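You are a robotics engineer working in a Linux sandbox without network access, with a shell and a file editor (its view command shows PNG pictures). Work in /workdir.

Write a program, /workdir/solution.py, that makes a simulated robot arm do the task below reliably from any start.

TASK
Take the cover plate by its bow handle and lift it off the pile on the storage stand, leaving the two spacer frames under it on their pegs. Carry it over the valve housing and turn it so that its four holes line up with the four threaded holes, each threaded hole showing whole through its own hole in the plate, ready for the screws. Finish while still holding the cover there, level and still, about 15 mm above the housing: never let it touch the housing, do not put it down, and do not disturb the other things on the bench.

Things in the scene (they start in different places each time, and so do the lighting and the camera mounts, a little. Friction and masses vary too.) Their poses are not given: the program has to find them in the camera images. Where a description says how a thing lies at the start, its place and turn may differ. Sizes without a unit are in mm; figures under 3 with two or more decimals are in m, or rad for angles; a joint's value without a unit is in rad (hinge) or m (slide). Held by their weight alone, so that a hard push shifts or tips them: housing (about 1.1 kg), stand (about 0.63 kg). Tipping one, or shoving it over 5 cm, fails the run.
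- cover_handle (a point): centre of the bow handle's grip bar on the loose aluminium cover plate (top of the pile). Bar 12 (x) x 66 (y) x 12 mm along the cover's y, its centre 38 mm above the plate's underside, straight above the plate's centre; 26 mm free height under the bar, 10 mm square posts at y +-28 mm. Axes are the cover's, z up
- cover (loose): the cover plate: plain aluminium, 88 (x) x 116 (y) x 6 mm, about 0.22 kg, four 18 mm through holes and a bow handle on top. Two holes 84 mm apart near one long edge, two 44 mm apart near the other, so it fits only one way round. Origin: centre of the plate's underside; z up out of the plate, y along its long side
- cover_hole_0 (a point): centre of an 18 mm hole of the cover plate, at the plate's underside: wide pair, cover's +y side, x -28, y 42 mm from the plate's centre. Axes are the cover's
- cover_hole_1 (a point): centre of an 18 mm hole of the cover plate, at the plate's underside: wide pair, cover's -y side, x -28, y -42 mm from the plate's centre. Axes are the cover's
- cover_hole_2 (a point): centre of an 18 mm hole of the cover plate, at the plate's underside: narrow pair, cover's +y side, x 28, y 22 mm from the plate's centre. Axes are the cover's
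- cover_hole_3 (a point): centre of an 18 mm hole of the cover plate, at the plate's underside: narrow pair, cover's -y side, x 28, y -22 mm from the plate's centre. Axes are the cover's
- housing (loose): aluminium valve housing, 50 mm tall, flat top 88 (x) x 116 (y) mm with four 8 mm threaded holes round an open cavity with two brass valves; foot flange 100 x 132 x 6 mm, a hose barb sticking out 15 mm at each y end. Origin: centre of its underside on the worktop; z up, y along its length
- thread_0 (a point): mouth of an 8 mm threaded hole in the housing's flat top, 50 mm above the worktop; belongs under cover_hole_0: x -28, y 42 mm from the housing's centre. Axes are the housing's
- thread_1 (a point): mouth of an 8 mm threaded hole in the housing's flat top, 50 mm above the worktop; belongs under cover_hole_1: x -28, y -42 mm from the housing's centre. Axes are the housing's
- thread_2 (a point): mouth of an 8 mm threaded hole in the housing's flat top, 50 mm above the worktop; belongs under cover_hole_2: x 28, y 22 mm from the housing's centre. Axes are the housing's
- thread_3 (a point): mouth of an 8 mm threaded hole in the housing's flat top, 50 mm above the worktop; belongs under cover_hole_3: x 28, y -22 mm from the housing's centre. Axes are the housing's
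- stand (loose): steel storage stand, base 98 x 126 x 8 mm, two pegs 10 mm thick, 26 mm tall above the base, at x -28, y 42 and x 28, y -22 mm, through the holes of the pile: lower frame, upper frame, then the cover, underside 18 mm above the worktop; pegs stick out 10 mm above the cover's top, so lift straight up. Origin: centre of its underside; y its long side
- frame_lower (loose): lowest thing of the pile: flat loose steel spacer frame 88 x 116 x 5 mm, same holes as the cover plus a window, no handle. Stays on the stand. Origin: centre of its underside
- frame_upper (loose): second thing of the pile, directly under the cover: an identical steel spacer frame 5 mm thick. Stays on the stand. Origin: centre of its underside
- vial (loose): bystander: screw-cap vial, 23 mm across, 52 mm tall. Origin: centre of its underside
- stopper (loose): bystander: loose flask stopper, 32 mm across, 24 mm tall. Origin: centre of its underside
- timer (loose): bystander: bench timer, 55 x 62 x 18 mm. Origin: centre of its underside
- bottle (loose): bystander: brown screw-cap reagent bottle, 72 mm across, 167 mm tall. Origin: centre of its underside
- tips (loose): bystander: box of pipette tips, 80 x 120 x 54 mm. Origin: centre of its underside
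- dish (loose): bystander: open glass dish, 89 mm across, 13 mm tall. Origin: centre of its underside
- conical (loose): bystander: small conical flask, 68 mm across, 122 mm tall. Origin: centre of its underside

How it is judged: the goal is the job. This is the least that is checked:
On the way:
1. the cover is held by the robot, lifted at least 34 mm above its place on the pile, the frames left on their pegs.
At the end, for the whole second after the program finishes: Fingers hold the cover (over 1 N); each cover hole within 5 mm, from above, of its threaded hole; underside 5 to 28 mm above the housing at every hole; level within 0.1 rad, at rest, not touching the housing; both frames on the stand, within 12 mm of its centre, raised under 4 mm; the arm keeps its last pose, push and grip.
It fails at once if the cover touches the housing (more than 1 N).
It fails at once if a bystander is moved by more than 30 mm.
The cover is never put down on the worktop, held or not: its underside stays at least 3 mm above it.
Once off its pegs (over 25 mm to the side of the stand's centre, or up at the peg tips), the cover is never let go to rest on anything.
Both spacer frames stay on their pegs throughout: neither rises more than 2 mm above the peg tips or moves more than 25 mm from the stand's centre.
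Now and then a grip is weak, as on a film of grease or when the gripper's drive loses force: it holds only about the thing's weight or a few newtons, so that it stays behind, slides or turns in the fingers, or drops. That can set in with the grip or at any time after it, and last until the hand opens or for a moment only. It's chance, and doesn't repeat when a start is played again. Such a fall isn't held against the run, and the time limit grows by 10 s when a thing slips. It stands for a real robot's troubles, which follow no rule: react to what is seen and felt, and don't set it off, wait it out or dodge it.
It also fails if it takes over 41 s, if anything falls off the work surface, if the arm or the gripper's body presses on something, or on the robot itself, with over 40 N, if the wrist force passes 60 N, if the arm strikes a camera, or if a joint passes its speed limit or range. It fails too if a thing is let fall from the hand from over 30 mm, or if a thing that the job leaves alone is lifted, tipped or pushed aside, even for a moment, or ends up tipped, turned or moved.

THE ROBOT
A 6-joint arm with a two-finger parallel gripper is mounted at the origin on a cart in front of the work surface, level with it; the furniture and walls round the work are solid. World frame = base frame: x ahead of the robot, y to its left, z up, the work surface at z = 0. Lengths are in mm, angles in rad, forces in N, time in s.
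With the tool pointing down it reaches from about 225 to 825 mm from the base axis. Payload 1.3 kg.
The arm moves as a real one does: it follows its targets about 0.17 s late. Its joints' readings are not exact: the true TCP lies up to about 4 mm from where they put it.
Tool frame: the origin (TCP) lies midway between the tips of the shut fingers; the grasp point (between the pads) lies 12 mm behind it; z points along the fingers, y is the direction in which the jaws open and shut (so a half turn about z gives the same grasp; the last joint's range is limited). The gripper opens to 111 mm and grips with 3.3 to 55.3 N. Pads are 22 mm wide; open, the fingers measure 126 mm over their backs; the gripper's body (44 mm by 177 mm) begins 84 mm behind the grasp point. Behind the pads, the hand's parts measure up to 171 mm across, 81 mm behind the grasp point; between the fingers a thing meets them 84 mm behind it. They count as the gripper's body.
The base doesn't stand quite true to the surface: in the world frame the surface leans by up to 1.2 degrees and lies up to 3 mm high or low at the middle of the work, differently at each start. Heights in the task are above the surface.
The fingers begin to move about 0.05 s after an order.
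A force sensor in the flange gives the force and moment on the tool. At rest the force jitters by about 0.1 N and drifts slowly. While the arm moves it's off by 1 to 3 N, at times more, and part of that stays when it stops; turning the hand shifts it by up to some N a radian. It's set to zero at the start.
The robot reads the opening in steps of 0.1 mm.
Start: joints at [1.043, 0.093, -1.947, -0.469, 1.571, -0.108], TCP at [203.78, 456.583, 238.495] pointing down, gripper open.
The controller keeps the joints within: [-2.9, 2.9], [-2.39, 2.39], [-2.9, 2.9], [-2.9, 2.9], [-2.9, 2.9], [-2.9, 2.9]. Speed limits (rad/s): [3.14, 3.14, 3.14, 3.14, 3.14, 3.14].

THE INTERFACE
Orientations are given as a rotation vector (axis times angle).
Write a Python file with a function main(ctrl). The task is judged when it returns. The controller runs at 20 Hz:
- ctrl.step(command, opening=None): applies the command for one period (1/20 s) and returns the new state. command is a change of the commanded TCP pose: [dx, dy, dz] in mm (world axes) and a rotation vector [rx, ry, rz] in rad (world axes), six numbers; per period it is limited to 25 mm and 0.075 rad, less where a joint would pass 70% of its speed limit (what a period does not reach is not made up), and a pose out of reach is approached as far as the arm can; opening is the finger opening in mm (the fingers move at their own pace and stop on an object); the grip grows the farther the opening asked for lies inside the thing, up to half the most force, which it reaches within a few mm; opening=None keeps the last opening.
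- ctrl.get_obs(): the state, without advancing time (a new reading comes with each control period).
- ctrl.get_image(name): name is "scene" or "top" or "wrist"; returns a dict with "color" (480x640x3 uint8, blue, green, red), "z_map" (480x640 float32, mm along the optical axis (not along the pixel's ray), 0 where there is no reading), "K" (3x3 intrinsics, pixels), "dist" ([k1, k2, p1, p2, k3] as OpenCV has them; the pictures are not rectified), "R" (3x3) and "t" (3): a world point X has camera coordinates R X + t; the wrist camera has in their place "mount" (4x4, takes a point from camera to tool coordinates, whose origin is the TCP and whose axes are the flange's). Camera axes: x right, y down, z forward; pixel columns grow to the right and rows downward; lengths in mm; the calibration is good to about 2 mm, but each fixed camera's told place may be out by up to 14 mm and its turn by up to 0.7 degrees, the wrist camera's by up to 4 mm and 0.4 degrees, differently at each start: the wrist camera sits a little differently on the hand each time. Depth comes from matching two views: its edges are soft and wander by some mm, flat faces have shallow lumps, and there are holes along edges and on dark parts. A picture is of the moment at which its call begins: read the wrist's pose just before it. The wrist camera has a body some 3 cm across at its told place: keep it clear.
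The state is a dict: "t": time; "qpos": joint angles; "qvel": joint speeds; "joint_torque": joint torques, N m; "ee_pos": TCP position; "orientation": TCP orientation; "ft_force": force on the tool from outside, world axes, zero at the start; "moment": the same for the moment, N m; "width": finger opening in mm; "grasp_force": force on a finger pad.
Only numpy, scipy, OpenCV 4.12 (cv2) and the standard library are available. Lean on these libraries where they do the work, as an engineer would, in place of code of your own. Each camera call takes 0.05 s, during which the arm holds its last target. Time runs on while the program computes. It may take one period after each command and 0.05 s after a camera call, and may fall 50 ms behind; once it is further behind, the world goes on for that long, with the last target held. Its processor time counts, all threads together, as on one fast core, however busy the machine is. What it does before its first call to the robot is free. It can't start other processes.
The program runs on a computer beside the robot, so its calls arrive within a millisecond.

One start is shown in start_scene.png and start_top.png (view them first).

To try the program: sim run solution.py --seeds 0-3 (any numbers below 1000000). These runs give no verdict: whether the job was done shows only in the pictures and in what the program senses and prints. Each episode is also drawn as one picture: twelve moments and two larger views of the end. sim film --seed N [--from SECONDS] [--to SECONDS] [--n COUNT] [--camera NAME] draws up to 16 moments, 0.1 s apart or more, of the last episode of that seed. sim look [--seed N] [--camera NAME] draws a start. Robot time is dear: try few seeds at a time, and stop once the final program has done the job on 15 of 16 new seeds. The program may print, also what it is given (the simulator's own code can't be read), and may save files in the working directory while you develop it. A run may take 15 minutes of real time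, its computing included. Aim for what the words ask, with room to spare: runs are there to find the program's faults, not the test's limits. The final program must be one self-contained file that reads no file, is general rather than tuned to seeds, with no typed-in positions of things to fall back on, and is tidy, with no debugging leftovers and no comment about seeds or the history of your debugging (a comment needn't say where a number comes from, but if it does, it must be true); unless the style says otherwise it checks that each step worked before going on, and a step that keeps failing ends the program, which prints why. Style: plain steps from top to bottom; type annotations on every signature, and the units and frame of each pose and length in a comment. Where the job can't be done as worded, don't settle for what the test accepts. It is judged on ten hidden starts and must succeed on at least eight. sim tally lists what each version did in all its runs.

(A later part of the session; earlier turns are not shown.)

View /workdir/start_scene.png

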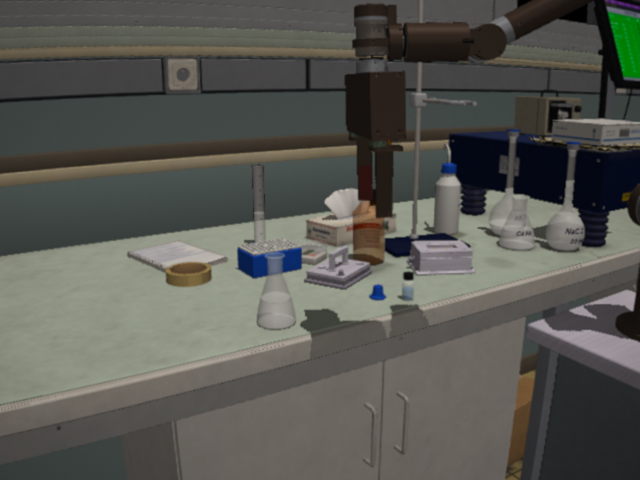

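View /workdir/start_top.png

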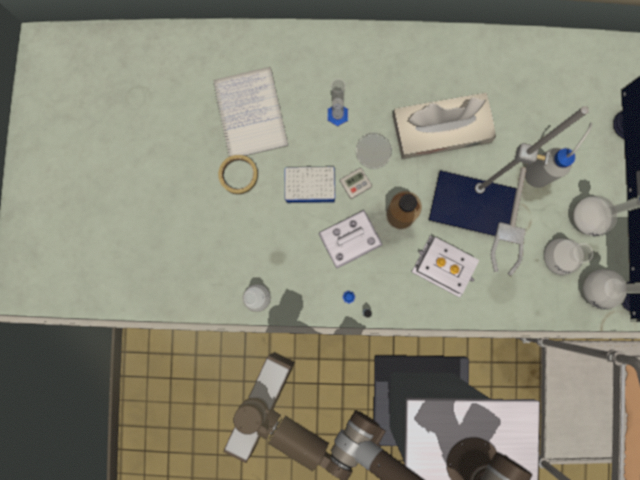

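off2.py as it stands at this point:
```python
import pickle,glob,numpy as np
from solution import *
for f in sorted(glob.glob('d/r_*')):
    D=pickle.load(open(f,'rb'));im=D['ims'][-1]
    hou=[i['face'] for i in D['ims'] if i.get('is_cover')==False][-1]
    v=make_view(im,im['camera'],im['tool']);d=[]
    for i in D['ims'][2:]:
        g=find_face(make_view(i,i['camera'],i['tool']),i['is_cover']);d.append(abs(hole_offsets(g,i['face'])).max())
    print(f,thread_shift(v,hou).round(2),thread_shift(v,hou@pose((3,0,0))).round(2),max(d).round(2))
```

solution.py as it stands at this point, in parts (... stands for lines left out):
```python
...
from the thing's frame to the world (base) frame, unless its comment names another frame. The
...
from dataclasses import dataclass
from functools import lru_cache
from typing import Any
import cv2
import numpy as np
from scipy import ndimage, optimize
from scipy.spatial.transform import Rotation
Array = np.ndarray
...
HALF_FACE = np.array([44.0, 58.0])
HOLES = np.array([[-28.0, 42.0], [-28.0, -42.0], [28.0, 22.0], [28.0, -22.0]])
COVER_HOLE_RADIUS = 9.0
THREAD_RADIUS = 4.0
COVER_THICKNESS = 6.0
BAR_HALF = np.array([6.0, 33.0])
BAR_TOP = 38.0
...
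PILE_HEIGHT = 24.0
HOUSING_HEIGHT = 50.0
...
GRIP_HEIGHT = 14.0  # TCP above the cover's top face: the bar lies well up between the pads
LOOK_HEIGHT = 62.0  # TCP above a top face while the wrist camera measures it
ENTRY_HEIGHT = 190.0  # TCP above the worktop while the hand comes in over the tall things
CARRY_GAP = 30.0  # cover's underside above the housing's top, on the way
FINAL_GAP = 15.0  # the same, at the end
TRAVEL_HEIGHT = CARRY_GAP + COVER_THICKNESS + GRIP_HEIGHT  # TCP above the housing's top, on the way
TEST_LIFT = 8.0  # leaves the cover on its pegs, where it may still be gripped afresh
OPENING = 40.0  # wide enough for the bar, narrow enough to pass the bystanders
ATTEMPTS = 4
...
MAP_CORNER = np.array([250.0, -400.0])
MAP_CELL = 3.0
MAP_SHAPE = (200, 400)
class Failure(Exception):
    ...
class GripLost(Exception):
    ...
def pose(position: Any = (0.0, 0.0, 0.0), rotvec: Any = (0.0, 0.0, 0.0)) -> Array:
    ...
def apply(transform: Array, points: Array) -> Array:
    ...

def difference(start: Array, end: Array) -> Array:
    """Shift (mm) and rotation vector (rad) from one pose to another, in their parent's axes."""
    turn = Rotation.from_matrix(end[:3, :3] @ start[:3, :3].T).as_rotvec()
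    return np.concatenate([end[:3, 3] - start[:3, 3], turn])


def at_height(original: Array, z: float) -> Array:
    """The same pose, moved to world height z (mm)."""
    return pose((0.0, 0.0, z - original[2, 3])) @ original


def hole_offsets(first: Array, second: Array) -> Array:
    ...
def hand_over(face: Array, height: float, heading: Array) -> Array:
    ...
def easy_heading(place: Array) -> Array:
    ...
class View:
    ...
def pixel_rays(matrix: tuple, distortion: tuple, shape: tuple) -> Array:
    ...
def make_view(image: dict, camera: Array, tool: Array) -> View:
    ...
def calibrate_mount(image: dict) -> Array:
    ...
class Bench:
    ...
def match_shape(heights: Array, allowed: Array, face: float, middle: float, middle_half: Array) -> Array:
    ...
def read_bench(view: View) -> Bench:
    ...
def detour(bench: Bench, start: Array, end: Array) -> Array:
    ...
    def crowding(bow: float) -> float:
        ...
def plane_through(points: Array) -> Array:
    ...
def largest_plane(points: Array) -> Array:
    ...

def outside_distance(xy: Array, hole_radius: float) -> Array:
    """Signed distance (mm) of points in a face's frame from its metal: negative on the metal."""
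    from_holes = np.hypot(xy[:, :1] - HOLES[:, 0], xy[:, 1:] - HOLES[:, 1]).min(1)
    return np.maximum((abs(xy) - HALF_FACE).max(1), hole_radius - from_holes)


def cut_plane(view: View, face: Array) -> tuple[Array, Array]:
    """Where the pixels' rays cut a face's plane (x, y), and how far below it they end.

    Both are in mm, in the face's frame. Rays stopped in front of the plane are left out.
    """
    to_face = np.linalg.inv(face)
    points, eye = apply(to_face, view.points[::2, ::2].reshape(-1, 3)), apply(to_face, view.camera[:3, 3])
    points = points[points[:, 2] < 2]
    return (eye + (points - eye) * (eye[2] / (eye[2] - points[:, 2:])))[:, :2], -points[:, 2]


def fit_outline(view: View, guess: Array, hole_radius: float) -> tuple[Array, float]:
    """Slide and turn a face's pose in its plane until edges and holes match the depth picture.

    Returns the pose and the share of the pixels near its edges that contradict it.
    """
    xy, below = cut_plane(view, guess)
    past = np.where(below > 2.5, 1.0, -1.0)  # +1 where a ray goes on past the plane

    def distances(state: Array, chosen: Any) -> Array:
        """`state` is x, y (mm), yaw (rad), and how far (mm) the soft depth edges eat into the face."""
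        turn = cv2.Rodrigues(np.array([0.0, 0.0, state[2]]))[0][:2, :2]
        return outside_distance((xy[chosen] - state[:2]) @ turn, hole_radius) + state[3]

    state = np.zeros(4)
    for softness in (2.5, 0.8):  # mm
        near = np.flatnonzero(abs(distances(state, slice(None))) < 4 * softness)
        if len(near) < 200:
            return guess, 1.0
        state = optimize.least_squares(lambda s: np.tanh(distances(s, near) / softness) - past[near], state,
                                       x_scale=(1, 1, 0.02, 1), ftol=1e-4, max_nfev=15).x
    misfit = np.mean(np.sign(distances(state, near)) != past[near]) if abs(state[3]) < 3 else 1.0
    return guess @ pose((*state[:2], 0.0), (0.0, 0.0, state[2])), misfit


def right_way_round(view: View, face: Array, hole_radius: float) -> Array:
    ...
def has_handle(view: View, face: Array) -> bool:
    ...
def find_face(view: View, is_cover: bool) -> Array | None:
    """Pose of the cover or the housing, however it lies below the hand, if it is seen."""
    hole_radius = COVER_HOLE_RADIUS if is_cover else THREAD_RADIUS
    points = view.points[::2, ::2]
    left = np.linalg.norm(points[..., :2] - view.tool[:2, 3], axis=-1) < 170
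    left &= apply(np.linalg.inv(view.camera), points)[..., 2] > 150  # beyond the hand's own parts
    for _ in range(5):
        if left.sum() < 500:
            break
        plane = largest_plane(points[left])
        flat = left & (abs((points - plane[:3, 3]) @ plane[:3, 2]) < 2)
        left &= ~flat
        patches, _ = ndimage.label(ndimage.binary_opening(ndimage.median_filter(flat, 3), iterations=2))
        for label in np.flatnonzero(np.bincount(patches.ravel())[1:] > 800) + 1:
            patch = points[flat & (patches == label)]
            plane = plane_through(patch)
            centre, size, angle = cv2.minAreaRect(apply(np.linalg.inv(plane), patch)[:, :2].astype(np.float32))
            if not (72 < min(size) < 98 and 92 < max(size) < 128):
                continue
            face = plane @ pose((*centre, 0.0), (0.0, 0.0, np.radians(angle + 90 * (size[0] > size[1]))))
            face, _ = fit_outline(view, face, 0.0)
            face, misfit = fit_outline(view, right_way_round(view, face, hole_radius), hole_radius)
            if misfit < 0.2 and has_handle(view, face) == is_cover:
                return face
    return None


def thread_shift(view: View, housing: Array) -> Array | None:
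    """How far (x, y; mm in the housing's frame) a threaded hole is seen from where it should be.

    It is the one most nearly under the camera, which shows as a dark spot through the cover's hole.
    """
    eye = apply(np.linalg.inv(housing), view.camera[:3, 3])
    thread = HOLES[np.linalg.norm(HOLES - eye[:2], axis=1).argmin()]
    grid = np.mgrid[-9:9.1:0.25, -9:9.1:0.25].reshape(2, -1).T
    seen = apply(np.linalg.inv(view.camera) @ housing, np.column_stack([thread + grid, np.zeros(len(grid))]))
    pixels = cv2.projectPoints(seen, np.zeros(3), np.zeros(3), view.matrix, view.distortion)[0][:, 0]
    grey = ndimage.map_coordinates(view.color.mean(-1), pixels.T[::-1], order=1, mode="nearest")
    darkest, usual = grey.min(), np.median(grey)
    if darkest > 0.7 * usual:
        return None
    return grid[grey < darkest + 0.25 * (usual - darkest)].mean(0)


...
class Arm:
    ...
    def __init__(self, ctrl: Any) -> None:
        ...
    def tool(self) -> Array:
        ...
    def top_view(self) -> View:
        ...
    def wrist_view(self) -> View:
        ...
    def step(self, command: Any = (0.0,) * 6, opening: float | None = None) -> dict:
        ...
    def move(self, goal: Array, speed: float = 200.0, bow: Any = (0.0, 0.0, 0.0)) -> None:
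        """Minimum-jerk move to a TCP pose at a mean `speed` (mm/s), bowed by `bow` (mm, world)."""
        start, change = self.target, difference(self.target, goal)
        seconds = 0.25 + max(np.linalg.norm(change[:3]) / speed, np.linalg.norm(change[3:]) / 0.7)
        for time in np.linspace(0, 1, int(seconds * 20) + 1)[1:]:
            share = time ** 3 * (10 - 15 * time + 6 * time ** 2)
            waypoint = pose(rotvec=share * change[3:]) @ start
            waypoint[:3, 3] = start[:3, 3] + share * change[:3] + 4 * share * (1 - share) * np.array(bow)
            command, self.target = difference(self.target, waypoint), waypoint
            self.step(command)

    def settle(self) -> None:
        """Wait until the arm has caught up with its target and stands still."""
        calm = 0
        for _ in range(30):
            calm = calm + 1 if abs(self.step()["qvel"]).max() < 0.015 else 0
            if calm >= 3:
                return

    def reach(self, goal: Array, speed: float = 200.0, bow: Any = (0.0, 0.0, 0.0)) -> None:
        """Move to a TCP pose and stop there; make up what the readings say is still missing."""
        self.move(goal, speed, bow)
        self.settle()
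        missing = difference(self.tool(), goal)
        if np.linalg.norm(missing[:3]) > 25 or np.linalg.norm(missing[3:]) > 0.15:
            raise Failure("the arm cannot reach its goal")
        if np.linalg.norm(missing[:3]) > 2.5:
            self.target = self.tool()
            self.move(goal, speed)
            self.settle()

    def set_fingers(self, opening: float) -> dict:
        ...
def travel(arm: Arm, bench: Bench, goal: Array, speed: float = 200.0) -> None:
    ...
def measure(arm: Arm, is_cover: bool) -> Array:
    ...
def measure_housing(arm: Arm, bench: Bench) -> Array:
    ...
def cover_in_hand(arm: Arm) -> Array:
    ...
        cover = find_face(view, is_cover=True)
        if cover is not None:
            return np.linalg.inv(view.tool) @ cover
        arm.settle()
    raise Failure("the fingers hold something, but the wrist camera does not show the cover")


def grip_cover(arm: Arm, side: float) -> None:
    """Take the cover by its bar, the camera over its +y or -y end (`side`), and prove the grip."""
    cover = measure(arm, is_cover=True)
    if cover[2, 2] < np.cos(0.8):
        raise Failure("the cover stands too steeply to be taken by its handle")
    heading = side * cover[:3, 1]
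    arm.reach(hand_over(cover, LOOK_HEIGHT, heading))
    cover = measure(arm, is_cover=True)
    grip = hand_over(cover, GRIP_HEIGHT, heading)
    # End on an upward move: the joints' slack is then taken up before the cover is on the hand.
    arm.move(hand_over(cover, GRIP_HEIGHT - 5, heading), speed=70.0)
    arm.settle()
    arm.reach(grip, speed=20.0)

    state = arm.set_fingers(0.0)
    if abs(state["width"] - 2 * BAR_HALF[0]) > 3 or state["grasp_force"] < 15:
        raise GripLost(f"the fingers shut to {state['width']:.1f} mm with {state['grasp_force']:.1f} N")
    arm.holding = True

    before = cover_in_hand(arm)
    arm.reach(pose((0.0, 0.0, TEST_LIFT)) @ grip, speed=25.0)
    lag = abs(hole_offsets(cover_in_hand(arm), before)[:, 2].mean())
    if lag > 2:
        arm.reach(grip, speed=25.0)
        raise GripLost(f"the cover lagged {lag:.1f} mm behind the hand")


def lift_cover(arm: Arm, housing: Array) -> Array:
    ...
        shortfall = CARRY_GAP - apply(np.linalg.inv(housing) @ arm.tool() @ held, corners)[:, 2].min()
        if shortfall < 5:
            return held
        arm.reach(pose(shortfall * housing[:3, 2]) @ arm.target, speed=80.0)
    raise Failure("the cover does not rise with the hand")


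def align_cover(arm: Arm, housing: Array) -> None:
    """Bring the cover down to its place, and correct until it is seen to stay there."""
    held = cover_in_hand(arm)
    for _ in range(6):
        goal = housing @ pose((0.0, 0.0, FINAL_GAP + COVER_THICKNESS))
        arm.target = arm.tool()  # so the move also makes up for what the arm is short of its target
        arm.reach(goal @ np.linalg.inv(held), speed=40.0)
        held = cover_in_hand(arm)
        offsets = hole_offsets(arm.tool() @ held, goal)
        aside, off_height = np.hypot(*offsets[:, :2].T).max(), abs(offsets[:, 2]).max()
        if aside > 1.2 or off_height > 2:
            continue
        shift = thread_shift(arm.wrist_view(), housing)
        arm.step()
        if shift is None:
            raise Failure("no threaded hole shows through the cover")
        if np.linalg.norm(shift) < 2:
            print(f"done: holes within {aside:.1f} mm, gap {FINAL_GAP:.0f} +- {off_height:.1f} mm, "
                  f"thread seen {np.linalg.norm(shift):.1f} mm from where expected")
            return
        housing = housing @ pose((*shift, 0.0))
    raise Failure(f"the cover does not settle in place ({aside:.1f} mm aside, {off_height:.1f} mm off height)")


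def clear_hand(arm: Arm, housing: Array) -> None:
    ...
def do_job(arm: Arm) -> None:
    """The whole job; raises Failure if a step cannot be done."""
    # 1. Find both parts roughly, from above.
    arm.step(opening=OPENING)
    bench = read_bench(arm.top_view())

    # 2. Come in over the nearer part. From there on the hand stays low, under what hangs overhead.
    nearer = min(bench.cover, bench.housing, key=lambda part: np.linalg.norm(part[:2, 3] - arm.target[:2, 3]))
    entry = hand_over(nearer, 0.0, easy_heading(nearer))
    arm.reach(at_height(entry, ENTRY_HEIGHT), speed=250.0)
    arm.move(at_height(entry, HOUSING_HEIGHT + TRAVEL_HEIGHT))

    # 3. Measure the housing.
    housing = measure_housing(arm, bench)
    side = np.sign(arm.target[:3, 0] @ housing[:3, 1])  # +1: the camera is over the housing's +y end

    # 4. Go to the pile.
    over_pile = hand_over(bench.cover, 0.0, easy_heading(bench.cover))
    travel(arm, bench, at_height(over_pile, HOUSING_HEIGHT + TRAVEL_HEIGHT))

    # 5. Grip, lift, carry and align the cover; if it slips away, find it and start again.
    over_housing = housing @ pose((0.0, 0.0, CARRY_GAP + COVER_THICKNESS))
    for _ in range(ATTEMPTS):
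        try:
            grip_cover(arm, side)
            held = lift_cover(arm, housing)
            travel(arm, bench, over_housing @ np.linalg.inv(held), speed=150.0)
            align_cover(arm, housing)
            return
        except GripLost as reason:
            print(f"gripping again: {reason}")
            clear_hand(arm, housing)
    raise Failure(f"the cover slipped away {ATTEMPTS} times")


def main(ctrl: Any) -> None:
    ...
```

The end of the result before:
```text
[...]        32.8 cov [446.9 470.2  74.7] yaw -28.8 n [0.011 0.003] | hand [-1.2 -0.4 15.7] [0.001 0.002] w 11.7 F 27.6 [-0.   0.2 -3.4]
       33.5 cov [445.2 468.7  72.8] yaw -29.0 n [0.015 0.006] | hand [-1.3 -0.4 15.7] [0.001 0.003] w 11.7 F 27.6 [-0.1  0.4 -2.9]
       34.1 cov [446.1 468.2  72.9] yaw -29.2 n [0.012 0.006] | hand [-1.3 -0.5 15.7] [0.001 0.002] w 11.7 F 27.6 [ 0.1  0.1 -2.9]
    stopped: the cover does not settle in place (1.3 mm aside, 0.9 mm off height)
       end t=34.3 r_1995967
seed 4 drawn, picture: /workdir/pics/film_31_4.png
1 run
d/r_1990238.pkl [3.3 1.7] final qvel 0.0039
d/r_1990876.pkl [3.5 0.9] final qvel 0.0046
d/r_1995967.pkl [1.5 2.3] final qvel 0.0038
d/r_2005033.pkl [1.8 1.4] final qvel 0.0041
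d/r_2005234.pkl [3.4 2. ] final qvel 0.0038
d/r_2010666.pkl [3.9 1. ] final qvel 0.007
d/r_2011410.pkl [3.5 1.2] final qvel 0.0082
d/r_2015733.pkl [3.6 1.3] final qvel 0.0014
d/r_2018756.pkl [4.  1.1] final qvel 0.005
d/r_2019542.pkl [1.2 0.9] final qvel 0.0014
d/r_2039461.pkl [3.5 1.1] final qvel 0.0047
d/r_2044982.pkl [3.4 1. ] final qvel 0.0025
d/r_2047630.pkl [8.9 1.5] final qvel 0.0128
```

```bash
cd /workdir; mkdir -p keep; cp d/r_2047630.pkl keep/A3.pkl; cp d/r_1995967.pkl keep/D4.pkl; python3 -c "
import pickle,cv2,numpy as np
np.set_printoptions(precision=2,suppress=True,linewidth=200)
D=pickle.load(open('keep/A3.pkl','rb'))
cv2.imwrite('m.png',np.hstack([D['ims'][k]['color'] for k in (-7,-1)]))
D=pickle.load(open('keep/D4.pkl','rb'));c=np.zeros(3)
L=[o for o in D['log'] if o['t']>27.2];p0=L[0]['ee_pos']
for o in L:
    c=c+o['cmd'][:3];print(round(o['t'],2),c,o['ee_pos']-p0-c,abs(o['qvel']).max().round(3))
"
```

View /workdir/m.png

```bash
cd /workdir; sim film --seed 3 --from 24.9 --to 26.4 --n 12 --camera wrist
```

```text
27.23 [-0.15  2.33  0.1 ] [ 0.15 -2.33 -0.1 ] 0.01
27.27 [-0.47  7.13  0.3 ] [ 0.71 -6.92 -0.03] 0.033
27.32 [-0.91 13.85  0.58] [  1.84 -13.08   0.54] 0.092
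27.38 [-1.4  21.28  0.9 ] [  3.76 -19.26   2.07] 0.16
27.43 [-1.85 28.    1.18] [  6.91 -23.56   4.74] 0.267
27.48 [-2.16 32.8   1.38] [ 10.7  -25.03   6.57] 0.291
27.52 [-2.32 35.13  1.48] [ 11.11 -22.08   6.47] 0.257
27.57 [-2.34 35.55  1.5 ] [  7.31 -14.33   5.21] 0.221
27.62 [-2.34 35.55  1.5 ] [ 2.52 -6.49  3.89] 0.218
27.68 [-2.34 35.55  1.5 ] [-2.06  0.09  2.99] 0.228
27.73 [-2.34 35.55  1.5 ] [-5.25  4.37  2.37] 0.06
27.77 [-2.34 35.55  1.5 ] [-3.08  2.83  1.79] 0.214
27.82 [-2.34 35.55  1.5 ] [-0.11  0.17  1.35] 0.204
27.88 [-2.34 35.55  1.5 ] [ 1.66 -1.38  1.07] 0.173
27.93 [-2.34 35.55  1.5 ] [ 2.09 -1.41  0.86] 0.131
27.98 [-2.34 35.55  1.5 ] [ 2.67 -1.83  0.73] 0.189
28.02 [-2.34 35.55  1.5 ] [ 2.99 -2.39  0.64] 0.053
28.07 [-2.34 35.55  1.5 ] [ 1.24 -0.43  0.54] 0.229
28.12 [-2.34 35.55  1.5 ] [-0.28  1.15  0.46] 0.06
28.18 [-2.34 35.55  1.5 ] [-0.27  0.94  0.4 ] 0.153
28.23 [-2.34 35.55  1.5 ] [-0.29  0.8   0.38] 0.096
28.27 [-2.34 35.55  1.5 ] [-1.36  1.86  0.37] 0.12
28.32 [-2.34 35.55  1.5 ] [-2.83  3.44  0.36] 0.217
28.38 [-2.34 35.55  1.5 ] [-3.29  3.99  0.37] 0.158
28.43 [-2.34 35.55  1.5 ] [-2.55  3.11  0.37] 0.042
28.48 [-2.34 35.55  1.5 ] [-1.88  2.44  0.36] 0.062
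28.52 [-2.34 35.55  1.5 ] [-1.32  1.83  0.36] 0.081
28.57 [-2.34 35.55  1.5 ] [-1.24  1.69  0.36] 0.058
28.62 [-2.34 35.55  1.5 ] [-1.55  2.08  0.36] 0.024
28.68 [-2.34 35.55  1.5 ] [-1.87  2.39  0.36] 0.015
28.73 [-2.34 35.55  1.5 ] [-2.19  2.7   0.36] 0.058
28.77 [-2.34 35.55  1.5 ] [-2.43  3.06  0.37] 0.029
28.82 [-2.34 35.55  1.5 ] [-2.59  3.16  0.36] 0.007
28.88 [-2.34 35.55  1.5 ] [-2.68  3.27  0.36] 0.02
28.93 [-2.34 35.55  1.5 ] [-2.64  3.26  0.36] 0.015
28.98 [-2.34 35.55  1.5 ] [-2.62  3.21  0.37] 0.003
29.02 [-2.34 35.55  1.5 ] [-2.62  3.23  0.36] 0.004
29.07 [-2.25 35.33  1.4 ] [-2.67  3.39  0.46] 0.002
29.12 [-1.82 34.36  0.94] [-3.11  4.37  0.93] 0.004
29.18 [-1.22 33.    0.3 ] [-3.71  5.75  1.57] 0.002
29.23 [-0.8  32.03 -0.16] [-4.11  6.68  2.02] 0.017
29.27 [-0.7  31.81 -0.26] [-4.06  6.73  2.13] 0.016
29.32 [-0.7  31.81 -0.26] [-3.88  6.58  2.13] 0.058
29.38 [-0.7  31.81 -0.26] [-3.45  6.23  2.12] 0.055
29.43 [-0.7  31.81 -0.26] [-2.29  5.02  2.13] 0.048
29.48 [-0.7  31.81 -0.26] [-1.21  3.98  2.13] 0.036
29.52 [-0.7  31.81 -0.26] [-0.29  3.03  2.12] 0.047
29.57 [-0.7  31.81 -0.26] [0.47 2.31 1.87] 0.022
29.62 [-0.7  31.81 -0.26] [0.78 1.67 1.42] 0.014
29.68 [-0.7  31.81 -0.26] [1.1  1.44 1.33] 0.011
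29.73 [-0.7  31.81 -0.26] [1.29 1.39 1.44] 0.016
29.77 [-0.7  31.81 -0.26] [1.32 1.32 1.39] 0.012
29.82 [-0.7  31.81 -0.26] [1.34 1.24 1.32] 0.009
29.88 [-0.7  31.81 -0.26] [1.43 1.24 1.39] 0.005
30.02 [-0.72 31.82 -0.33] [1.43 1.21 1.41] 0.003
30.07 [-0.82 31.87 -0.72] [1.55 1.2  1.87] 0.009
30.12 [-1.06 31.97 -1.61] [1.51 0.86 2.42] 0.014
30.18 [-1.44 32.14 -3.03] [1.44 0.37 3.25] 0.018
30.23 [-1.94 32.36 -4.91] [ 1.67 -0.01  4.39] 0.018
30.27 [-2.52 32.62 -7.09] [ 1.71 -0.66  5.3 ] 0.038
30.32 [-3.13 32.9  -9.38] [ 2.01 -1.13  5.92] 0.081
30.38 [ -3.71  33.16 -11.57] [ 2.44 -1.38  6.47] 0.105
30.43 [ -4.21  33.38 -13.45] [ 2.9  -1.56  6.61] 0.105
30.48 [ -4.59  33.55 -14.87] [ 3.12 -1.79  6.05] 0.097
30.52 [ -4.83  33.65 -15.76] [ 3.09 -2.03  4.89] 0.089
30.57 [ -4.93  33.7  -16.15] [ 2.89 -2.15  3.46] 0.075
30.62 [ -4.95  33.71 -16.21] [ 2.52 -2.02  2.17] 0.058
30.68 [ -4.95  33.71 -16.21] [ 2.03 -1.56  1.3 ] 0.043
30.73 [ -4.95  33.71 -16.21] [ 1.53 -0.96  0.86] 0.027
30.77 [ -4.95  33.71 -16.21] [ 1.09 -0.37  0.7 ] 0.03
30.82 [ -4.95  33.71 -16.21] [0.7  0.15 0.65] 0.025
30.88 [ -4.95  33.71 -16.21] [0.38 0.54 0.62] 0.016
30.93 [ -4.95  33.71 -16.21] [0.15 0.78 0.59] 0.008
30.98 [ -4.95  33.71 -16.21] [0.03 0.89 0.55] 0.004
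31.02 [ -4.95  33.71 -16.21] [-0.03  0.94  0.53] 0.003
31.23 [ -4.87  33.74 -16.16] [-0.01  0.74  0.42] 0.006
31.27 [ -4.51  33.86 -15.94] [-0.34  0.59  0.19] 0.003
31.32 [ -4.01  34.04 -15.64] [-0.8   0.38 -0.13] 0.007
31.38 [ -3.65  34.16 -15.42] [-1.11  0.17 -0.41] 0.01
31.43 [ -3.57  34.19 -15.37] [-1.12  0.03 -0.57] 0.013
31.48 [ -3.57  34.19 -15.37] [-1.05 -0.08 -0.7 ] 0.007
31.52 [ -3.57  34.19 -15.37] [-1.01 -0.16 -0.79] 0.006
31.57 [ -3.57  34.19 -15.37] [-0.98 -0.2  -0.83] 0.004
31.75 [ -3.51  34.25 -15.29] [-0.99 -0.32 -0.95] 0.003
31.8 [ -3.24  34.5  -14.93] [-1.26 -0.59 -1.31] 0.002
31.85 [ -2.85  34.87 -14.43] [-1.64 -0.95 -1.81] 0.002
31.9 [ -2.57  35.12 -14.08] [-1.92 -1.21 -2.17] 0.003
31.95 [ -2.51  35.18 -14.  ] [-1.92 -1.2  -2.2 ] 0.016
32.0 [ -2.51  35.18 -14.  ] [-1.5  -0.8  -1.68] 0.028
32.05 [ -2.51  35.18 -14.  ] [-0.85 -0.24 -0.84] 0.035
32.1 [ -2.51  35.18 -14.  ] [-0.41  0.17 -0.29] 0.016
32.15 [ -2.51  35.18 -14.  ] [-0.21  0.35 -0.08] 0.008
32.2 [ -2.51  35.18 -14.  ] [-0.11  0.44  0.03] 0.003
32.25 [ -2.51  35.18 -14.  ] [-0.01  0.56  0.18] 0.007
32.42 [ -2.57  35.12 -14.07] [0.22 0.91 0.55] 0.004
32.47 [ -2.85  34.86 -14.41] [0.51 1.2  0.92] 0.02
32.52 [ -3.25  34.49 -14.89] [0.8  1.52 1.33] 0.008
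32.57 [ -3.53  34.22 -15.23] [0.96 1.73 1.54] 0.009
32.62 [ -3.59  34.16 -15.3 ] [0.97 1.76 1.59] 0.004
32.67 [ -3.59  34.16 -15.3 ] [0.92 1.78 1.6 ] 0.006
32.72 [ -3.59  34.16 -15.3 ] [0.84 1.76 1.52] 0.008
32.77 [ -3.59  34.16 -15.3 ] [0.78 1.71 1.45] 0.003
32.97 [ -3.63  34.11 -15.36] [0.77 1.75 1.49] 0.003
33.02 [ -3.81  33.88 -15.62] [0.97 2.   1.79] 0.003
33.07 [ -4.07  33.55 -15.99] [1.22 2.32 2.14] 0.002
33.12 [ -4.25  33.32 -16.26] [1.38 2.55 2.38] 0.003
33.17 [ -4.29  33.27 -16.32] [1.44 2.6  2.46] 0.005
33.22 [ -4.29  33.27 -16.32] [1.45 2.61 2.48] 0.017
33.27 [ -4.29  33.27 -16.32] [1.21 2.4  2.26] 0.023
33.32 [ -4.29  33.27 -16.32] [0.73 2.   1.59] 0.028
33.37 [ -4.29  33.27 -16.32] [0.29 1.6  1.05] 0.018
33.42 [ -4.29  33.27 -16.32] [0.09 1.45 0.85] 0.011
33.47 [ -4.29  33.27 -16.32] [-0.01  1.34  0.73] 0.008
33.52 [ -4.29  33.27 -16.32] [-0.17  1.2   0.54] 0.008
33.74 [ -4.23  33.31 -16.25] [-0.27  0.65  0.1 ] 0.007
33.79 [ -3.94  33.53 -15.94] [-0.49  0.33 -0.24] 0.002
33.84 [ -3.54  33.83 -15.5 ] [-0.83 -0.03 -0.68] 0.005
33.89 [ -3.26  34.05 -15.19] [-0.97 -0.13 -0.88] 0.017
33.94 [ -3.2   34.1  -15.12] [-0.81 -0.14 -0.77] 0.013
33.99 [ -3.2   34.1  -15.12] [-0.57 -0.19 -0.69] 0.02
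34.04 [ -3.2   34.1  -15.12] [-0.43 -0.3  -0.69] 0.008
34.09 [ -3.2   34.1  -15.12] [-0.36 -0.26 -0.62] 0.005
34.14 [ -3.2   34.1  -15.12] [-0.29 -0.2  -0.54] 0.004
```

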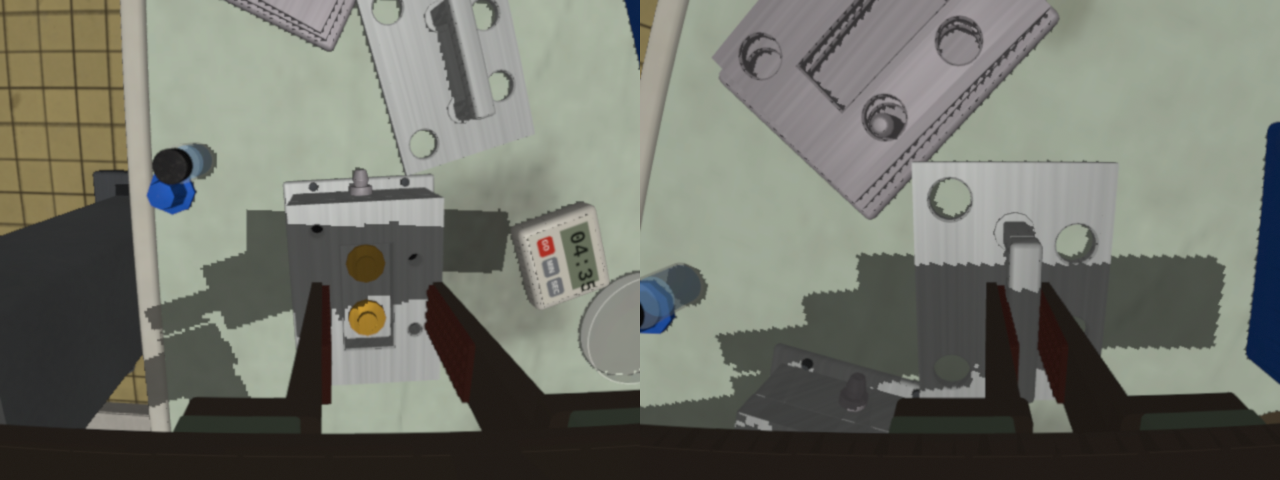

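```text
picture: /workdir/pics/part_0_3.png
```

View /workdir/pics/part_0_3.png

```bash
cd /workdir; python3 - <<'E'
s=open('solution.py').read()
def rep(a,b):
    global s
    assert s.count(a)==1,a
    s=s.replace(a,b)
rep('''def cut_plane(view: View, face: Array) -> tuple[Array, Array]:''','''def cut_plane(view: View, face: Array) -> tuple[Array, Array]:''')
rep('''def fit_outline(view''','''def place_rectangle(view: View, plane: Array) -> Array:
    """Rough pose of the face-sized rectangle in a plane that is most filled and most free around."""
    cell, extent, reach = 3.0, 240.0, 27  # mm, mm, cells
    xy, below = cut_plane(view, plane)
    bins = 2 * [np.arange(-extent, extent + cell, cell)]
    votes = np.histogram2d(*xy.T, bins, weights=np.where(below > 2.5, -1.0, 1.0))[0]
    filled = np.sign(votes).astype(np.float32)  # +1 in the plane, -1 seen past it, 0 not seen
    grid = np.moveaxis(np.mgrid[-reach:reach + 1, -reach:reach + 1], 0, -1) * cell
    best_score, best = -np.inf, plane
    for yaw in np.radians(np.arange(0, 180, 6)):
        turn = pose(rotvec=(0.0, 0.0, yaw))
        outside = (abs(grid @ turn[:2, :2]) - HALF_FACE).max(-1)
        shape = np.select([outside < 0, outside < 8], [1.0, -1.5]).astype(np.float32)
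        _, score, _, (column, row) = cv2.minMaxLoc(cv2.matchTemplate(filled, shape, cv2.TM_CCORR))
        if score > best_score:
            centre = (np.array([row, column]) + reach + 0.5) * cell - extent
            best_score, best = score, plane @ pose((*centre, 0.0)) @ turn
    return best


def level_with_face(view: View, face: Array) -> Array | None:
    """The face's pose, raised and tilted onto the points inside its outline; None if they are few."""
    local = apply(np.linalg.inv(face), view.points[::2, ::2].reshape(-1, 3))  # mm, face's frame
    local = local[(abs(local) < (*(HALF_FACE - 4), 2)).all(1)]
    if len(local) < 600:
        return None
    slope_x, slope_y, height = np.linalg.lstsq(np.column_stack([local[:, :2], np.ones(len(local))]),
                                               local[:, 2], rcond=None)[0]
    return face @ pose((0.0, 0.0, height), (slope_y, -slope_x, 0.0))


def fit_outline(view''')
a=s.index("    points = view.points[::2, ::2]\n");b=s.index("def thread_shift")
s=s[:a]+'''    points = view.points[::2, ::2].reshape(-1, 3)
    points = points[np.linalg.norm(points[:, :2] - view.tool[:2, 3], axis=1) < 190]
    points = points[apply(np.linalg.inv(view.camera), points)[:, 2] > 150]  # beyond the hand's own parts
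    for _ in range(6):
        if len(points) < 600:
            break
        plane = largest_plane(points)
        points = points[abs((points - plane[:3, 3]) @ plane[:3, 2]) > 2]
        face = level_with_face(view, place_rectangle(view, plane))
        if face is None or has_handle(view, face) != is_cover:
            continue
        face, misfit = fit_outline(view, face, 0.0)
        if misfit < 0.25:
            face, misfit = fit_outline(view, right_way_round(view, face, hole_radius), hole_radius)
        if misfit < 0.2:
            return face
    return None


'''+s[b:]
rep('''        seconds = 0.25 + max(np.linalg.norm(change[:3]) / speed, np.linalg.norm(change[3:]) / 0.7)
''','''        length, angle = np.linalg.norm(change[:3]), np.linalg.norm(change[3:])
        seconds = 0.25 + max(length / speed, np.sqrt(length / 130), angle / 0.7)  # sharper starts make the arm ring
''')
rep('''    for _ in range(6):
        goal = housing @ pose((0.0, 0.0, FINAL_GAP + COVER_THICKNESS))
        arm.target = arm.tool()  # so the move also makes up for what the arm is short of its target
''','''    for _ in range(8):
        goal = housing @ pose((0.0, 0.0, FINAL_GAP + COVER_THICKNESS))
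        arm.distrust_target()
''')
rep("if aside > 1.2 or off_height > 2:","if aside > 1.5 or off_height > 2.5:")
rep('''        if np.linalg.norm(missing[:3]) > 2.5:
            self.target = self.tool()
            self.move(goal, speed)
            self.settle()
''','''        if np.linalg.norm(missing[:3]) > 3:
            self.heed_readings(1.0 if np.linalg.norm(missing[:3]) > 5 else 0.6)
            self.move(goal, speed)
            self.settle()
''')
rep("arm.distrust_target()","arm.heed_readings(0.6)")
rep('''    def reach(self''','''    def heed_readings(self, share: float) -> None:
        """Have the next move make up this share of what the arm is short of its target.

        Friction leaves the arm a mm or two short either way; making all of that up would hunt.
        """
        self.target = shifted(self.target, share * difference(self.target, self.tool()))

    def reach(self''')
rep('''            waypoint = pose(rotvec=share * change[3:]) @ start
            waypoint[:3, 3] = start[:3, 3] + share * change[:3] + 4 * share * (1 - share) * np.array(bow)
''','''            waypoint = pose(4 * share * (1 - share) * np.array(bow)) @ shifted(start, share * change)
''')
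rep('''def at_height(''','''def shifted(start: Array, change: Array) -> Array:
    """A pose after a shift (mm) and a turn (rad) as `difference` gives them."""
    result = pose(rotvec=change[3:]) @ start
    result[:3, 3] = start[:3, 3] + change[:3]
    return result


def at_height(''')
open('solution.py','w').write(s)
E
cat > off2.py <<'E'
import pickle,glob,numpy as np,time,solution
from solution import *
fo=solution.fit_outline;M=[]
def f2(*a):
    r=fo(*a);M.append(r[1]);return r
solution.fit_outline=f2
for f in sorted(glob.glob('d/r_*')):
    D=pickle.load(open(f,'rb'));d=[];t=time.process_time();ms=[]
    for i in D['ims'][2:]:
        if 'face' not in i: continue
        M.clear();g=find_face(make_view(i,i['camera'],i['tool']),i['is_cover']);ms.append(M[-2:] if g is not None else [0,0])
        d.append('MISS' if g is None else 'new' if i['face'] is None else float(abs(hole_offsets(g,i['face'])).max().round(1)))
    print(f,d,np.max(ms,0).round(2),round((time.process_time()-t)/len(d),2))
E
OMP_NUM_THREADS=1 OPENBLAS_NUM_THREADS=1 python3 off2.py
```

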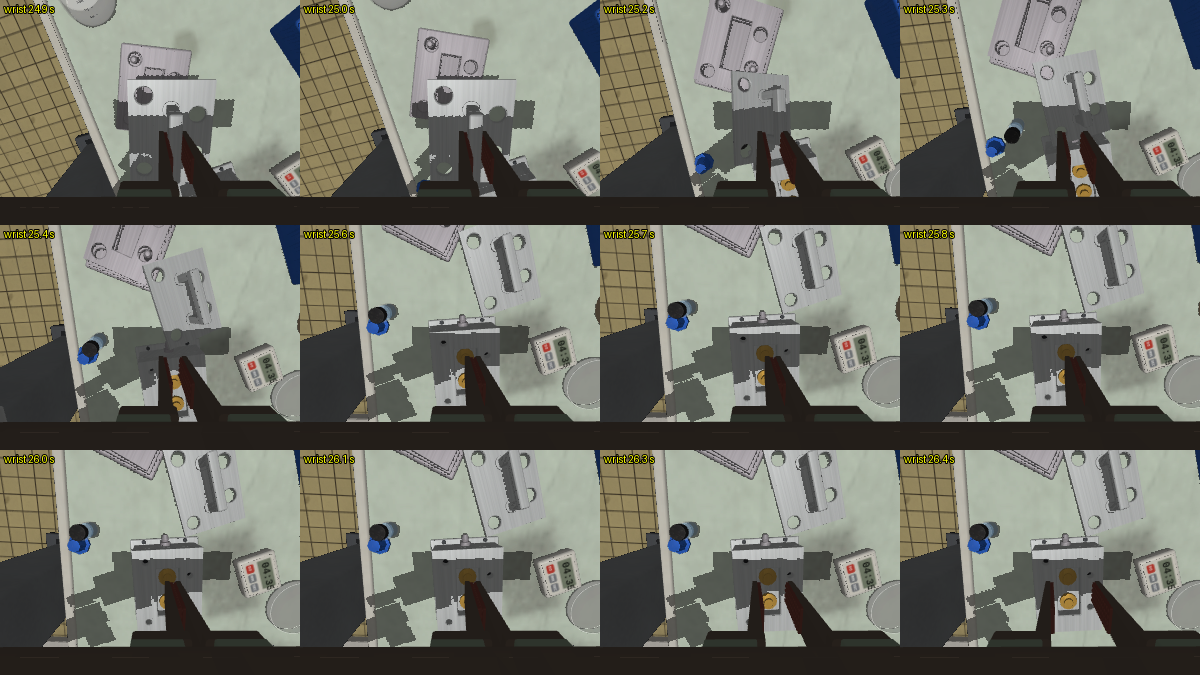

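```text
d/r_1990238.pkl [0.0, 0.0, 0.0, 0.1, 0.0, 0.0, 0.0, 0.1, 0.0, 0.1] [0.11 0.06] 0.58
d/r_1990876.pkl [0.0, 0.0, 0.1, 0.0, 0.1, 0.0, 0.0, 0.0, 0.0] [0.05 0.06] 0.42
d/r_1995967.pkl [0.0, 0.0, 0.1, 0.3, 0.0, 0.1, 0.0, 0.1, 0.1, 0.1, 0.0, 0.0, 0.0, 0.0, 0.0, 0.0, 0.1, 0.0, 0.0, 0.0, 0.0] [0.06 0.06] 0.41
d/r_2005033.pkl [0.0, 0.0, 0.1, 0.0, 0.0, 0.1, 0.1, 0.2, 0.0, 0.1, 0.0, 0.0, 0.1, 0.0, 0.0] [0.04 0.06] 0.41
d/r_2005234.pkl [0.1, 0.0, 0.0, 0.1, 0.0, 0.0, 0.0, 0.0, 0.0, 0.0] [0.11 0.06] 0.41
d/r_2010666.pkl [0.0, 0.0, 0.2, 0.4, 0.0, 0.0, 0.0, 0.0, 0.1, 0.1] [0.12 0.06] 0.4
d/r_2011410.pkl [0.0, 0.1, 0.0, 0.0, 0.0, 0.1, 0.0, 0.0, 0.0] [0.1  0.07] 0.43
d/r_2015733.pkl [0.0, 0.0, 0.1, 0.1, 0.1, 0.0, 0.0, 0.1, 0.0, 0.0] [0.06 0.06] 0.43
d/r_2018756.pkl [0.0, 0.0, 0.1, 0.1, 0.0, 0.1, 0.0, 0.0, 0.0] [0.12 0.06] 0.43
d/r_2019542.pkl [0.1, 0.0, 0.3, 0.2, 0.0, 0.1, 0.0, 0.0, 0.0, 0.0, 0.0] [0.05 0.06] 0.43
d/r_2039461.pkl [0.0, 0.0, 0.0, 0.1, 0.1, 0.1, 0.0, 0.0, 0.0] [0.12 0.07] 0.44
d/r_2044982.pkl [0.0, 0.0, 0.0, 0.0, 0.0, 0.0, 0.0, 0.0, 0.1, 0.1, 0.0, 0.0] [0.12 0.07] 0.64
d/r_2047630.pkl [0.0, 0.0, 0.1, 0.1, 0.0, 0.1, 0.1, 0.0, 0.0, 0.1, 0.1, 0.0, 0.1, 0.1, 0.0, 0.5, 'new', 'new', 'new'] [0.16 0.07] 0.39
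```

```bash
cd /workdir; python3 - <<'E'
s=open('solution.py').read()
def rep(a,b):
    global s
    assert s.count(a)==1,a
    s=s.replace(a,b)
rep('''def grip_cover(arm: Arm, side: float) -> None:
    """Take the cover by its bar, the camera over its +y or -y end (`side`), and prove the grip."""
    cover = measure(arm, is_cover=True)
''','''def grip_cover(arm: Arm, cover: Array, side: float) -> Array:
    """Take the cover by its bar, the camera over its +y or -y end (`side`).

    Returns the cover's pose in the tool frame.
    """
''')
a=s.index("\n    before = cover_in_hand(arm)");b=s.index("def align_cover")
s=s[:a]+'''    return cover_in_hand(arm)


def prove_grip(arm: Arm, held: Array) -> Array:
    """Lift the cover a little on its pegs; if it lags behind the hand, set it back for a new grip.

    `held` and the result are the cover's pose in the tool frame, before and after.
    """
    arm.reach(pose((0.0, 0.0, TEST_LIFT)) @ arm.target, speed=25.0)
    now = cover_in_hand(arm)
    lag = -hole_offsets(now, held)[:, 2].min()
    if lag > 2:
        arm.reach(pose((0.0, 0.0, min(lag + 1 - TEST_LIFT, 0.0))) @ arm.target, speed=25.0)
        raise GripLost(f"the cover lagged {lag:.1f} mm behind the hand")
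    return now


def lift_cover(arm: Arm, held: Array, housing: Array) -> Array:
    """Lift straight up until the whole cover is well above the housing's top.

    `held` and the result are the cover's pose in the tool frame, before and after.
    """
    corners = np.array([(x, y, -1) for x in (-1, 1) for y in (-1, 1)]) * (*HALF_FACE, COVER_THICKNESS)
    for _ in range(5):
        shortfall = CARRY_GAP - apply(np.linalg.inv(housing) @ arm.tool() @ held, corners)[:, 2].min()
        if shortfall < 5:
            return held
        arm.reach(pose(shortfall * housing[:3, 2]) @ arm.target, speed=80.0)
        held = cover_in_hand(arm)
    raise Failure("the cover does not rise with the hand")


'''+s[b:]
rep('''    # 4. Go to the pile.''','''    # 4. Go to the pile and measure the cover.''')
rep('''HOUSING_HEIGHT + TRAVEL_HEIGHT))

    # 5.''','''HOUSING_HEIGHT + TRAVEL_HEIGHT))
    cover = on_pile = measure(arm, is_cover=True)

    # 5.''')
rep('''            grip_cover(arm, side)
            held = lift_cover(arm, housing)
''','''            held = grip_cover(arm, cover, side)
            if abs(hole_offsets(cover, on_pile)).max() < COVER_HOLE_RADIUS:  # only there may it be let go
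                held = prove_grip(arm, held)
            held = lift_cover(arm, held, housing)
''')
rep('''            clear_hand(arm, housing)
''','''            clear_hand(arm, housing)
            cover = measure(arm, is_cover=True)
''')
open('solution.py','w').write(s)
E
mk(){ (cat solution.py rec_tail.py; sed "s/COND/$2/" hook.py) > $1; }
mk devA.py "z>40 and d<170"; mk devD.py "z>40 and d<125"; mk devE.py "z>40 and d<200"
sim run devA.py --seeds 3; sim run devD.py --seeds 4; sim run devE.py --seeds 5
```

```text
seed 3: ran (31.24 s, 2.74 s of it while the program computed)
  peaks (forces smoothed over 0.04 s; joint_speed as a share of its limit): {'wrist_N': 4.19, 'joint_speed': 0.35}
  printed:
       6.7 hou [462.9 210.5  49. ] yaw 5.1 n [-0.02  -0.002] | hand [ 8.8  2.4 50.5] [ 0.001 -0.021] w 40.0 F 0.0 [-0.9  0.4 -1.1]
       7.8 hou [462.8 210.6  49.1] yaw 5.0 n [-0.019 -0.002] | hand [-0.1 -0.6 50.5] [0.002 0.001] w 40.0 F 0.0 [-0.6 -0.4 -1. ]
       10.4 cov [417.6 429.8  23.7] yaw -24.4 n [-0.019 -0.004] | hand [ 9.9 -4.4 76.1] [-0.013 -0.013] w 40.0 F 0.0 [-0.7 -0.5 -1.1]
       11.5 cov [417.5 430.3  23.7] yaw -24.7 n [-0.018 -0.005] | hand [-0.4 -1.  62.5] [0.001 0.002] w 40.0 F 0.0 [-0.5 -0.4 -0.7]
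       14.4 cov [417.1 430.5  23.6] yaw -24.8 n [-0.019 -0.006] | hand [ 0.6 -0.3 13.5] [-0.003 -0.002] w 11.8 F 27.7 [-0.9 -0.4 -0.8]
       15.4 cov [417.6 430.7  31.7] yaw -24.8 n [-0.017 -0.009] | hand [ 0.7 -0.4 13.5] [-0.004  0.001] w 11.8 F 27.6 [-0.1  0.  -4. ]
       16.9 cov [417.1 430.2  84.9] yaw -25.0 n [-0.017 -0.007] | hand [ 0.7 -0.4 13.5] [-0.003  0.   ] w 11.8 F 27.6 [-0.3 -0.  -4.7]
       INJECT 17.9083 162.6476656002765 51.65536091575839
    gripping again: the bar left the fingers
       20.5 cov [507.2 346.1  10.5] yaw 20.4 n [0.053 0.002] | hand [110.3  51.7 106.9] [-0.001  0.071] w 40.0 F 0.0 [-0.5  0.3 -1.7]
       22.2 cov [507.2 347.1  11.1] yaw 19.9 n [0.051 0.005] | hand [ 1.5 -0.  61.6] [ 0.004 -0.   ] w 40.0 F 0.0 [-1.3  0.2 -1. ]
       25.0 cov [506.4 346.9  11. ] yaw 19.7 n [0.052 0.002] | hand [ 0.7 -0.2 13.1] [-0.004 -0.003] w 11.8 F 27.6 [-1.1  0.3 -1.9]
       26.7 cov [505.2 347.5  90.6] yaw 19.8 n [0.049 0.   ] | hand [ 0.8 -0.3 13.1] [-0.004 -0.005] w 11.8 F 27.6 [-0.7  0.3 -4.2]
       28.6 cov [462.7 210.8  85.2] yaw 5.1 n [-0.017 -0.004] | hand [ 0.8 -0.2 13.1] [-0.005 -0.003] w 11.8 F 27.6 [-0.6  0.3 -4.3]
       29.7 cov [462.8 210.   70.3] yaw 4.9 n [-0.02  -0.002] | hand [ 0.8 -0.3 13.1] [-0.005 -0.003] w 11.8 F 27.6 [-0.3  0.4 -3.4]
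    done: holes within 0.8 mm, gap 15 +- 0.0 mm, thread seen 0.9 mm from where expected
       end t=29.9 r_2047630
seed 3 drawn, picture: /workdir/pics/film_32_3.png
1 run
seed 4: ran (30.62 s, 2.57 s of it while the program computed)
  peaks (forces smoothed over 0.04 s; joint_speed as a share of its limit): {'wrist_N': 3.52, 'joint_speed': 0.23}
  printed:
       5.7 hou [445.7 469.3  52.7] yaw -29.3 n [0.011 0.004] | hand [ 0.8 12.3 47.7] [0.01  0.005] w 40.0 F 0.0 [0.2 0.3 0.3]
       6.8 hou [445.9 469.3  52.7] yaw -29.1 n [0.012 0.004] | hand [ 0.7 -0.7 49.7] [-0.     0.002] w 40.0 F 0.0 [-0.   0.3 -0.2]
       8.8 cov [466.8 259.6  26.9] yaw -22.4 n [0.012 0.006] | hand [-2.5 12.7 73. ] [0.01  0.007] w 40.0 F 0.0 [ 0.2  0.2 -0.2]
       10.2 cov [467.  259.6  26.9] yaw -22.3 n [0.012 0.007] | hand [-0.5  0.8 62. ] [ 0.002 -0.003] w 40.0 F 0.0 [ 0.1  0.2 -0.1]
       13.0 cov [466.5 259.8  26.8] yaw -22.2 n [0.011 0.006] | hand [ 1.4 -0.4 13.2] [-0.005 -0.002] w 11.7 F 27.6 [-0.5  0.3 -0.1]
       13.9 cov [467.  260.9  35.4] yaw -22.3 n [0.012 0.002] | hand [ 1.3 -0.5 13.2] [-0.004 -0.001] w 11.7 F 27.7 [ 0.1  0.  -3.1]
       15.4 cov [467.6 261.   89.2] yaw -22.2 n [0.011 0.003] | hand [ 1.3 -0.4 13.2] [-0.005 -0.002] w 11.7 F 27.7 [ 0.5 -0.2 -3. ]
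       INJECT 16.5083 122.63140777358262 52.76637947878394
    gripping again: the bar left the fingers
       19.2 cov [519.9 379.   17. ] yaw -62.5 n [0.01  0.143] | hand [-35.4 105.2 102.3] [ 0.116 -0.073] w 40.0 F 0.0 [-0.2  0.3 -0.4]
       21.1 cov [521.3 378.7  16.9] yaw -62.5 n [0.01  0.143] | hand [ 1.3  2.3 62.3] [ 0.    -0.002] w 40.0 F 0.0 [-0.5  2.3  0. ]
       23.9 cov [521.6 378.8  16.8] yaw -62.5 n [0.01  0.143] | hand [ 0.3 -0.5 13.8] [ 0.    -0.003] w 11.7 F 27.6 [-0.5  2.  -0.4]
       25.6 cov [522.  379.6  96.8] yaw -62.3 n [0.01  0.141] | hand [ 0.2 -0.3 13.8] [-0.001 -0.001] w 11.7 F 27.7 [-0.4  2.2 -3.3]
       28.0 cov [446.  469.2  87.2] yaw -29.1 n [0.013 0.007] | hand [ 0.3 -0.3 13.8] [-0.001 -0.002] w 11.7 F 27.7 [-0.1  0.4 -2.5]
       29.0 cov [445.6 469.7  73.1] yaw -29.2 n [0.014 0.004] | hand [ 0.3 -0.3 13.8] [-0.001 -0.002] w 11.7 F 27.7 [-0.4  0.3 -2.6]
    done: holes within 0.7 mm, gap 15 +- 0.7 mm, thread seen 0.1 mm from where expected
       end t=29.3 r_1995967
seed 4 drawn, picture: /workdir/pics/film_33_4.png
1 run
seed 5: ran (32.62 s, 2.83 s of it while the program computed)
  peaks (forces smoothed over 0.04 s; joint_speed as a share of its limit): {'wrist_N': 3.02, 'joint_speed': 0.26}
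  printed:
       8.3 hou [405.3 170.7  46.5] yaw -15.6 n [-0.003 -0.015] | hand [ 2.6  3.5 53.4] [-0.014  0.   ] w 40.0 F 0.0 [-0.1 -0.3 -0.7]
       9.4 hou [405.4 170.6  46.6] yaw -15.2 n [-0.002 -0.017] | hand [-0.1  0.4 50.1] [-0.001  0.   ] w 40.0 F 0.0 [-0.4 -0.5 -0.2]
       11.7 cov [436.3 414.7  25.2] yaw -31.7 n [-0.002 -0.016] | hand [ 1.1  1.6 74.6] [-0.014  0.005] w 40.0 F 0.0 [ 0.  -0.5 -0.5]
       12.7 cov [436.3 414.7  25.2] yaw -31.8 n [-0.002 -0.017] | hand [-0.4  0.4 62.3] [0. 0.] w 40.0 F 0.0 [ 0.1 -0.2 -0.3]
       15.4 cov [436.1 414.7  25.1] yaw -32.0 n [-0.003 -0.017] | hand [ 0.7 -0.3 13.5] [-0.002 -0.002] w 11.7 F 27.6 [ 0.3 -0.3 -1.2]
       16.4 cov [436.1 415.7  33.5] yaw -32.0 n [-0.003 -0.018] | hand [ 0.7 -0.3 13.5] [-0.002 -0.001] w 11.7 F 27.6 [ 0.3 -0.6 -3.1]
       17.8 cov [435.5 415.4  86.5] yaw -32.0 n [-0.003 -0.018] | hand [ 0.8 -0.4 13.4] [-0.001 -0.001] w 11.7 F 27.6 [ 0.2 -0.4 -3. ]
       INJECT 18.75 198.4192190050589 54.036097302350484
    gripping again: the bar left the fingers
       21.6 cov [463.9 300.6  17.9] yaw -43.9 n [ 0.21  -0.215] | hand [84.8 25.4 97.4] [-0.121  0.262] w 40.0 F 0.0 [-0.4 -0.5 -0.5]
       23.2 cov [464.5 300.7  17.7] yaw -43.9 n [ 0.213 -0.213] | hand [ 0.5  0.4 62.3] [0.004 0.002] w 40.0 F 0.0 [ 1.4 -1.4 -0.2]
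       26.2 cov [464.4 300.8  17.5] yaw -44.0 n [ 0.211 -0.211] | hand [ 0.1  0.  14. ] [ 0.    -0.004] w 11.7 F 27.6 [ 1.6 -1.2 -0.7]
       27.9 cov [464.1 299.8  97.6] yaw -44.2 n [ 0.211 -0.21 ] | hand [ 0.3 -0.3 14. ] [ 0.    -0.005] w 11.7 F 27.6 [ 1.9 -1.2 -3.1]
       29.8 cov [405.7 170.6  83.2] yaw -15.0 n [-0.002 -0.019] | hand [ 0.3 -0.3 14. ] [-0.    -0.004] w 11.7 F 27.6 [-0.6 -0.5 -2.4]
       31.0 cov [405.4 169.9  67.5] yaw -15.3 n [-0.001 -0.017] | hand [ 0.2 -0.3 14. ] [-0.    -0.003] w 11.7 F 27.6 [ 0.1 -0.6 -2.2]
    done: holes within 0.4 mm, gap 15 +- 0.2 mm, thread seen 0.8 mm from where expected
       end t=31.3 r_1990876
seed 5 drawn, picture: /workdir/pics/film_34_5.png
1 run
```

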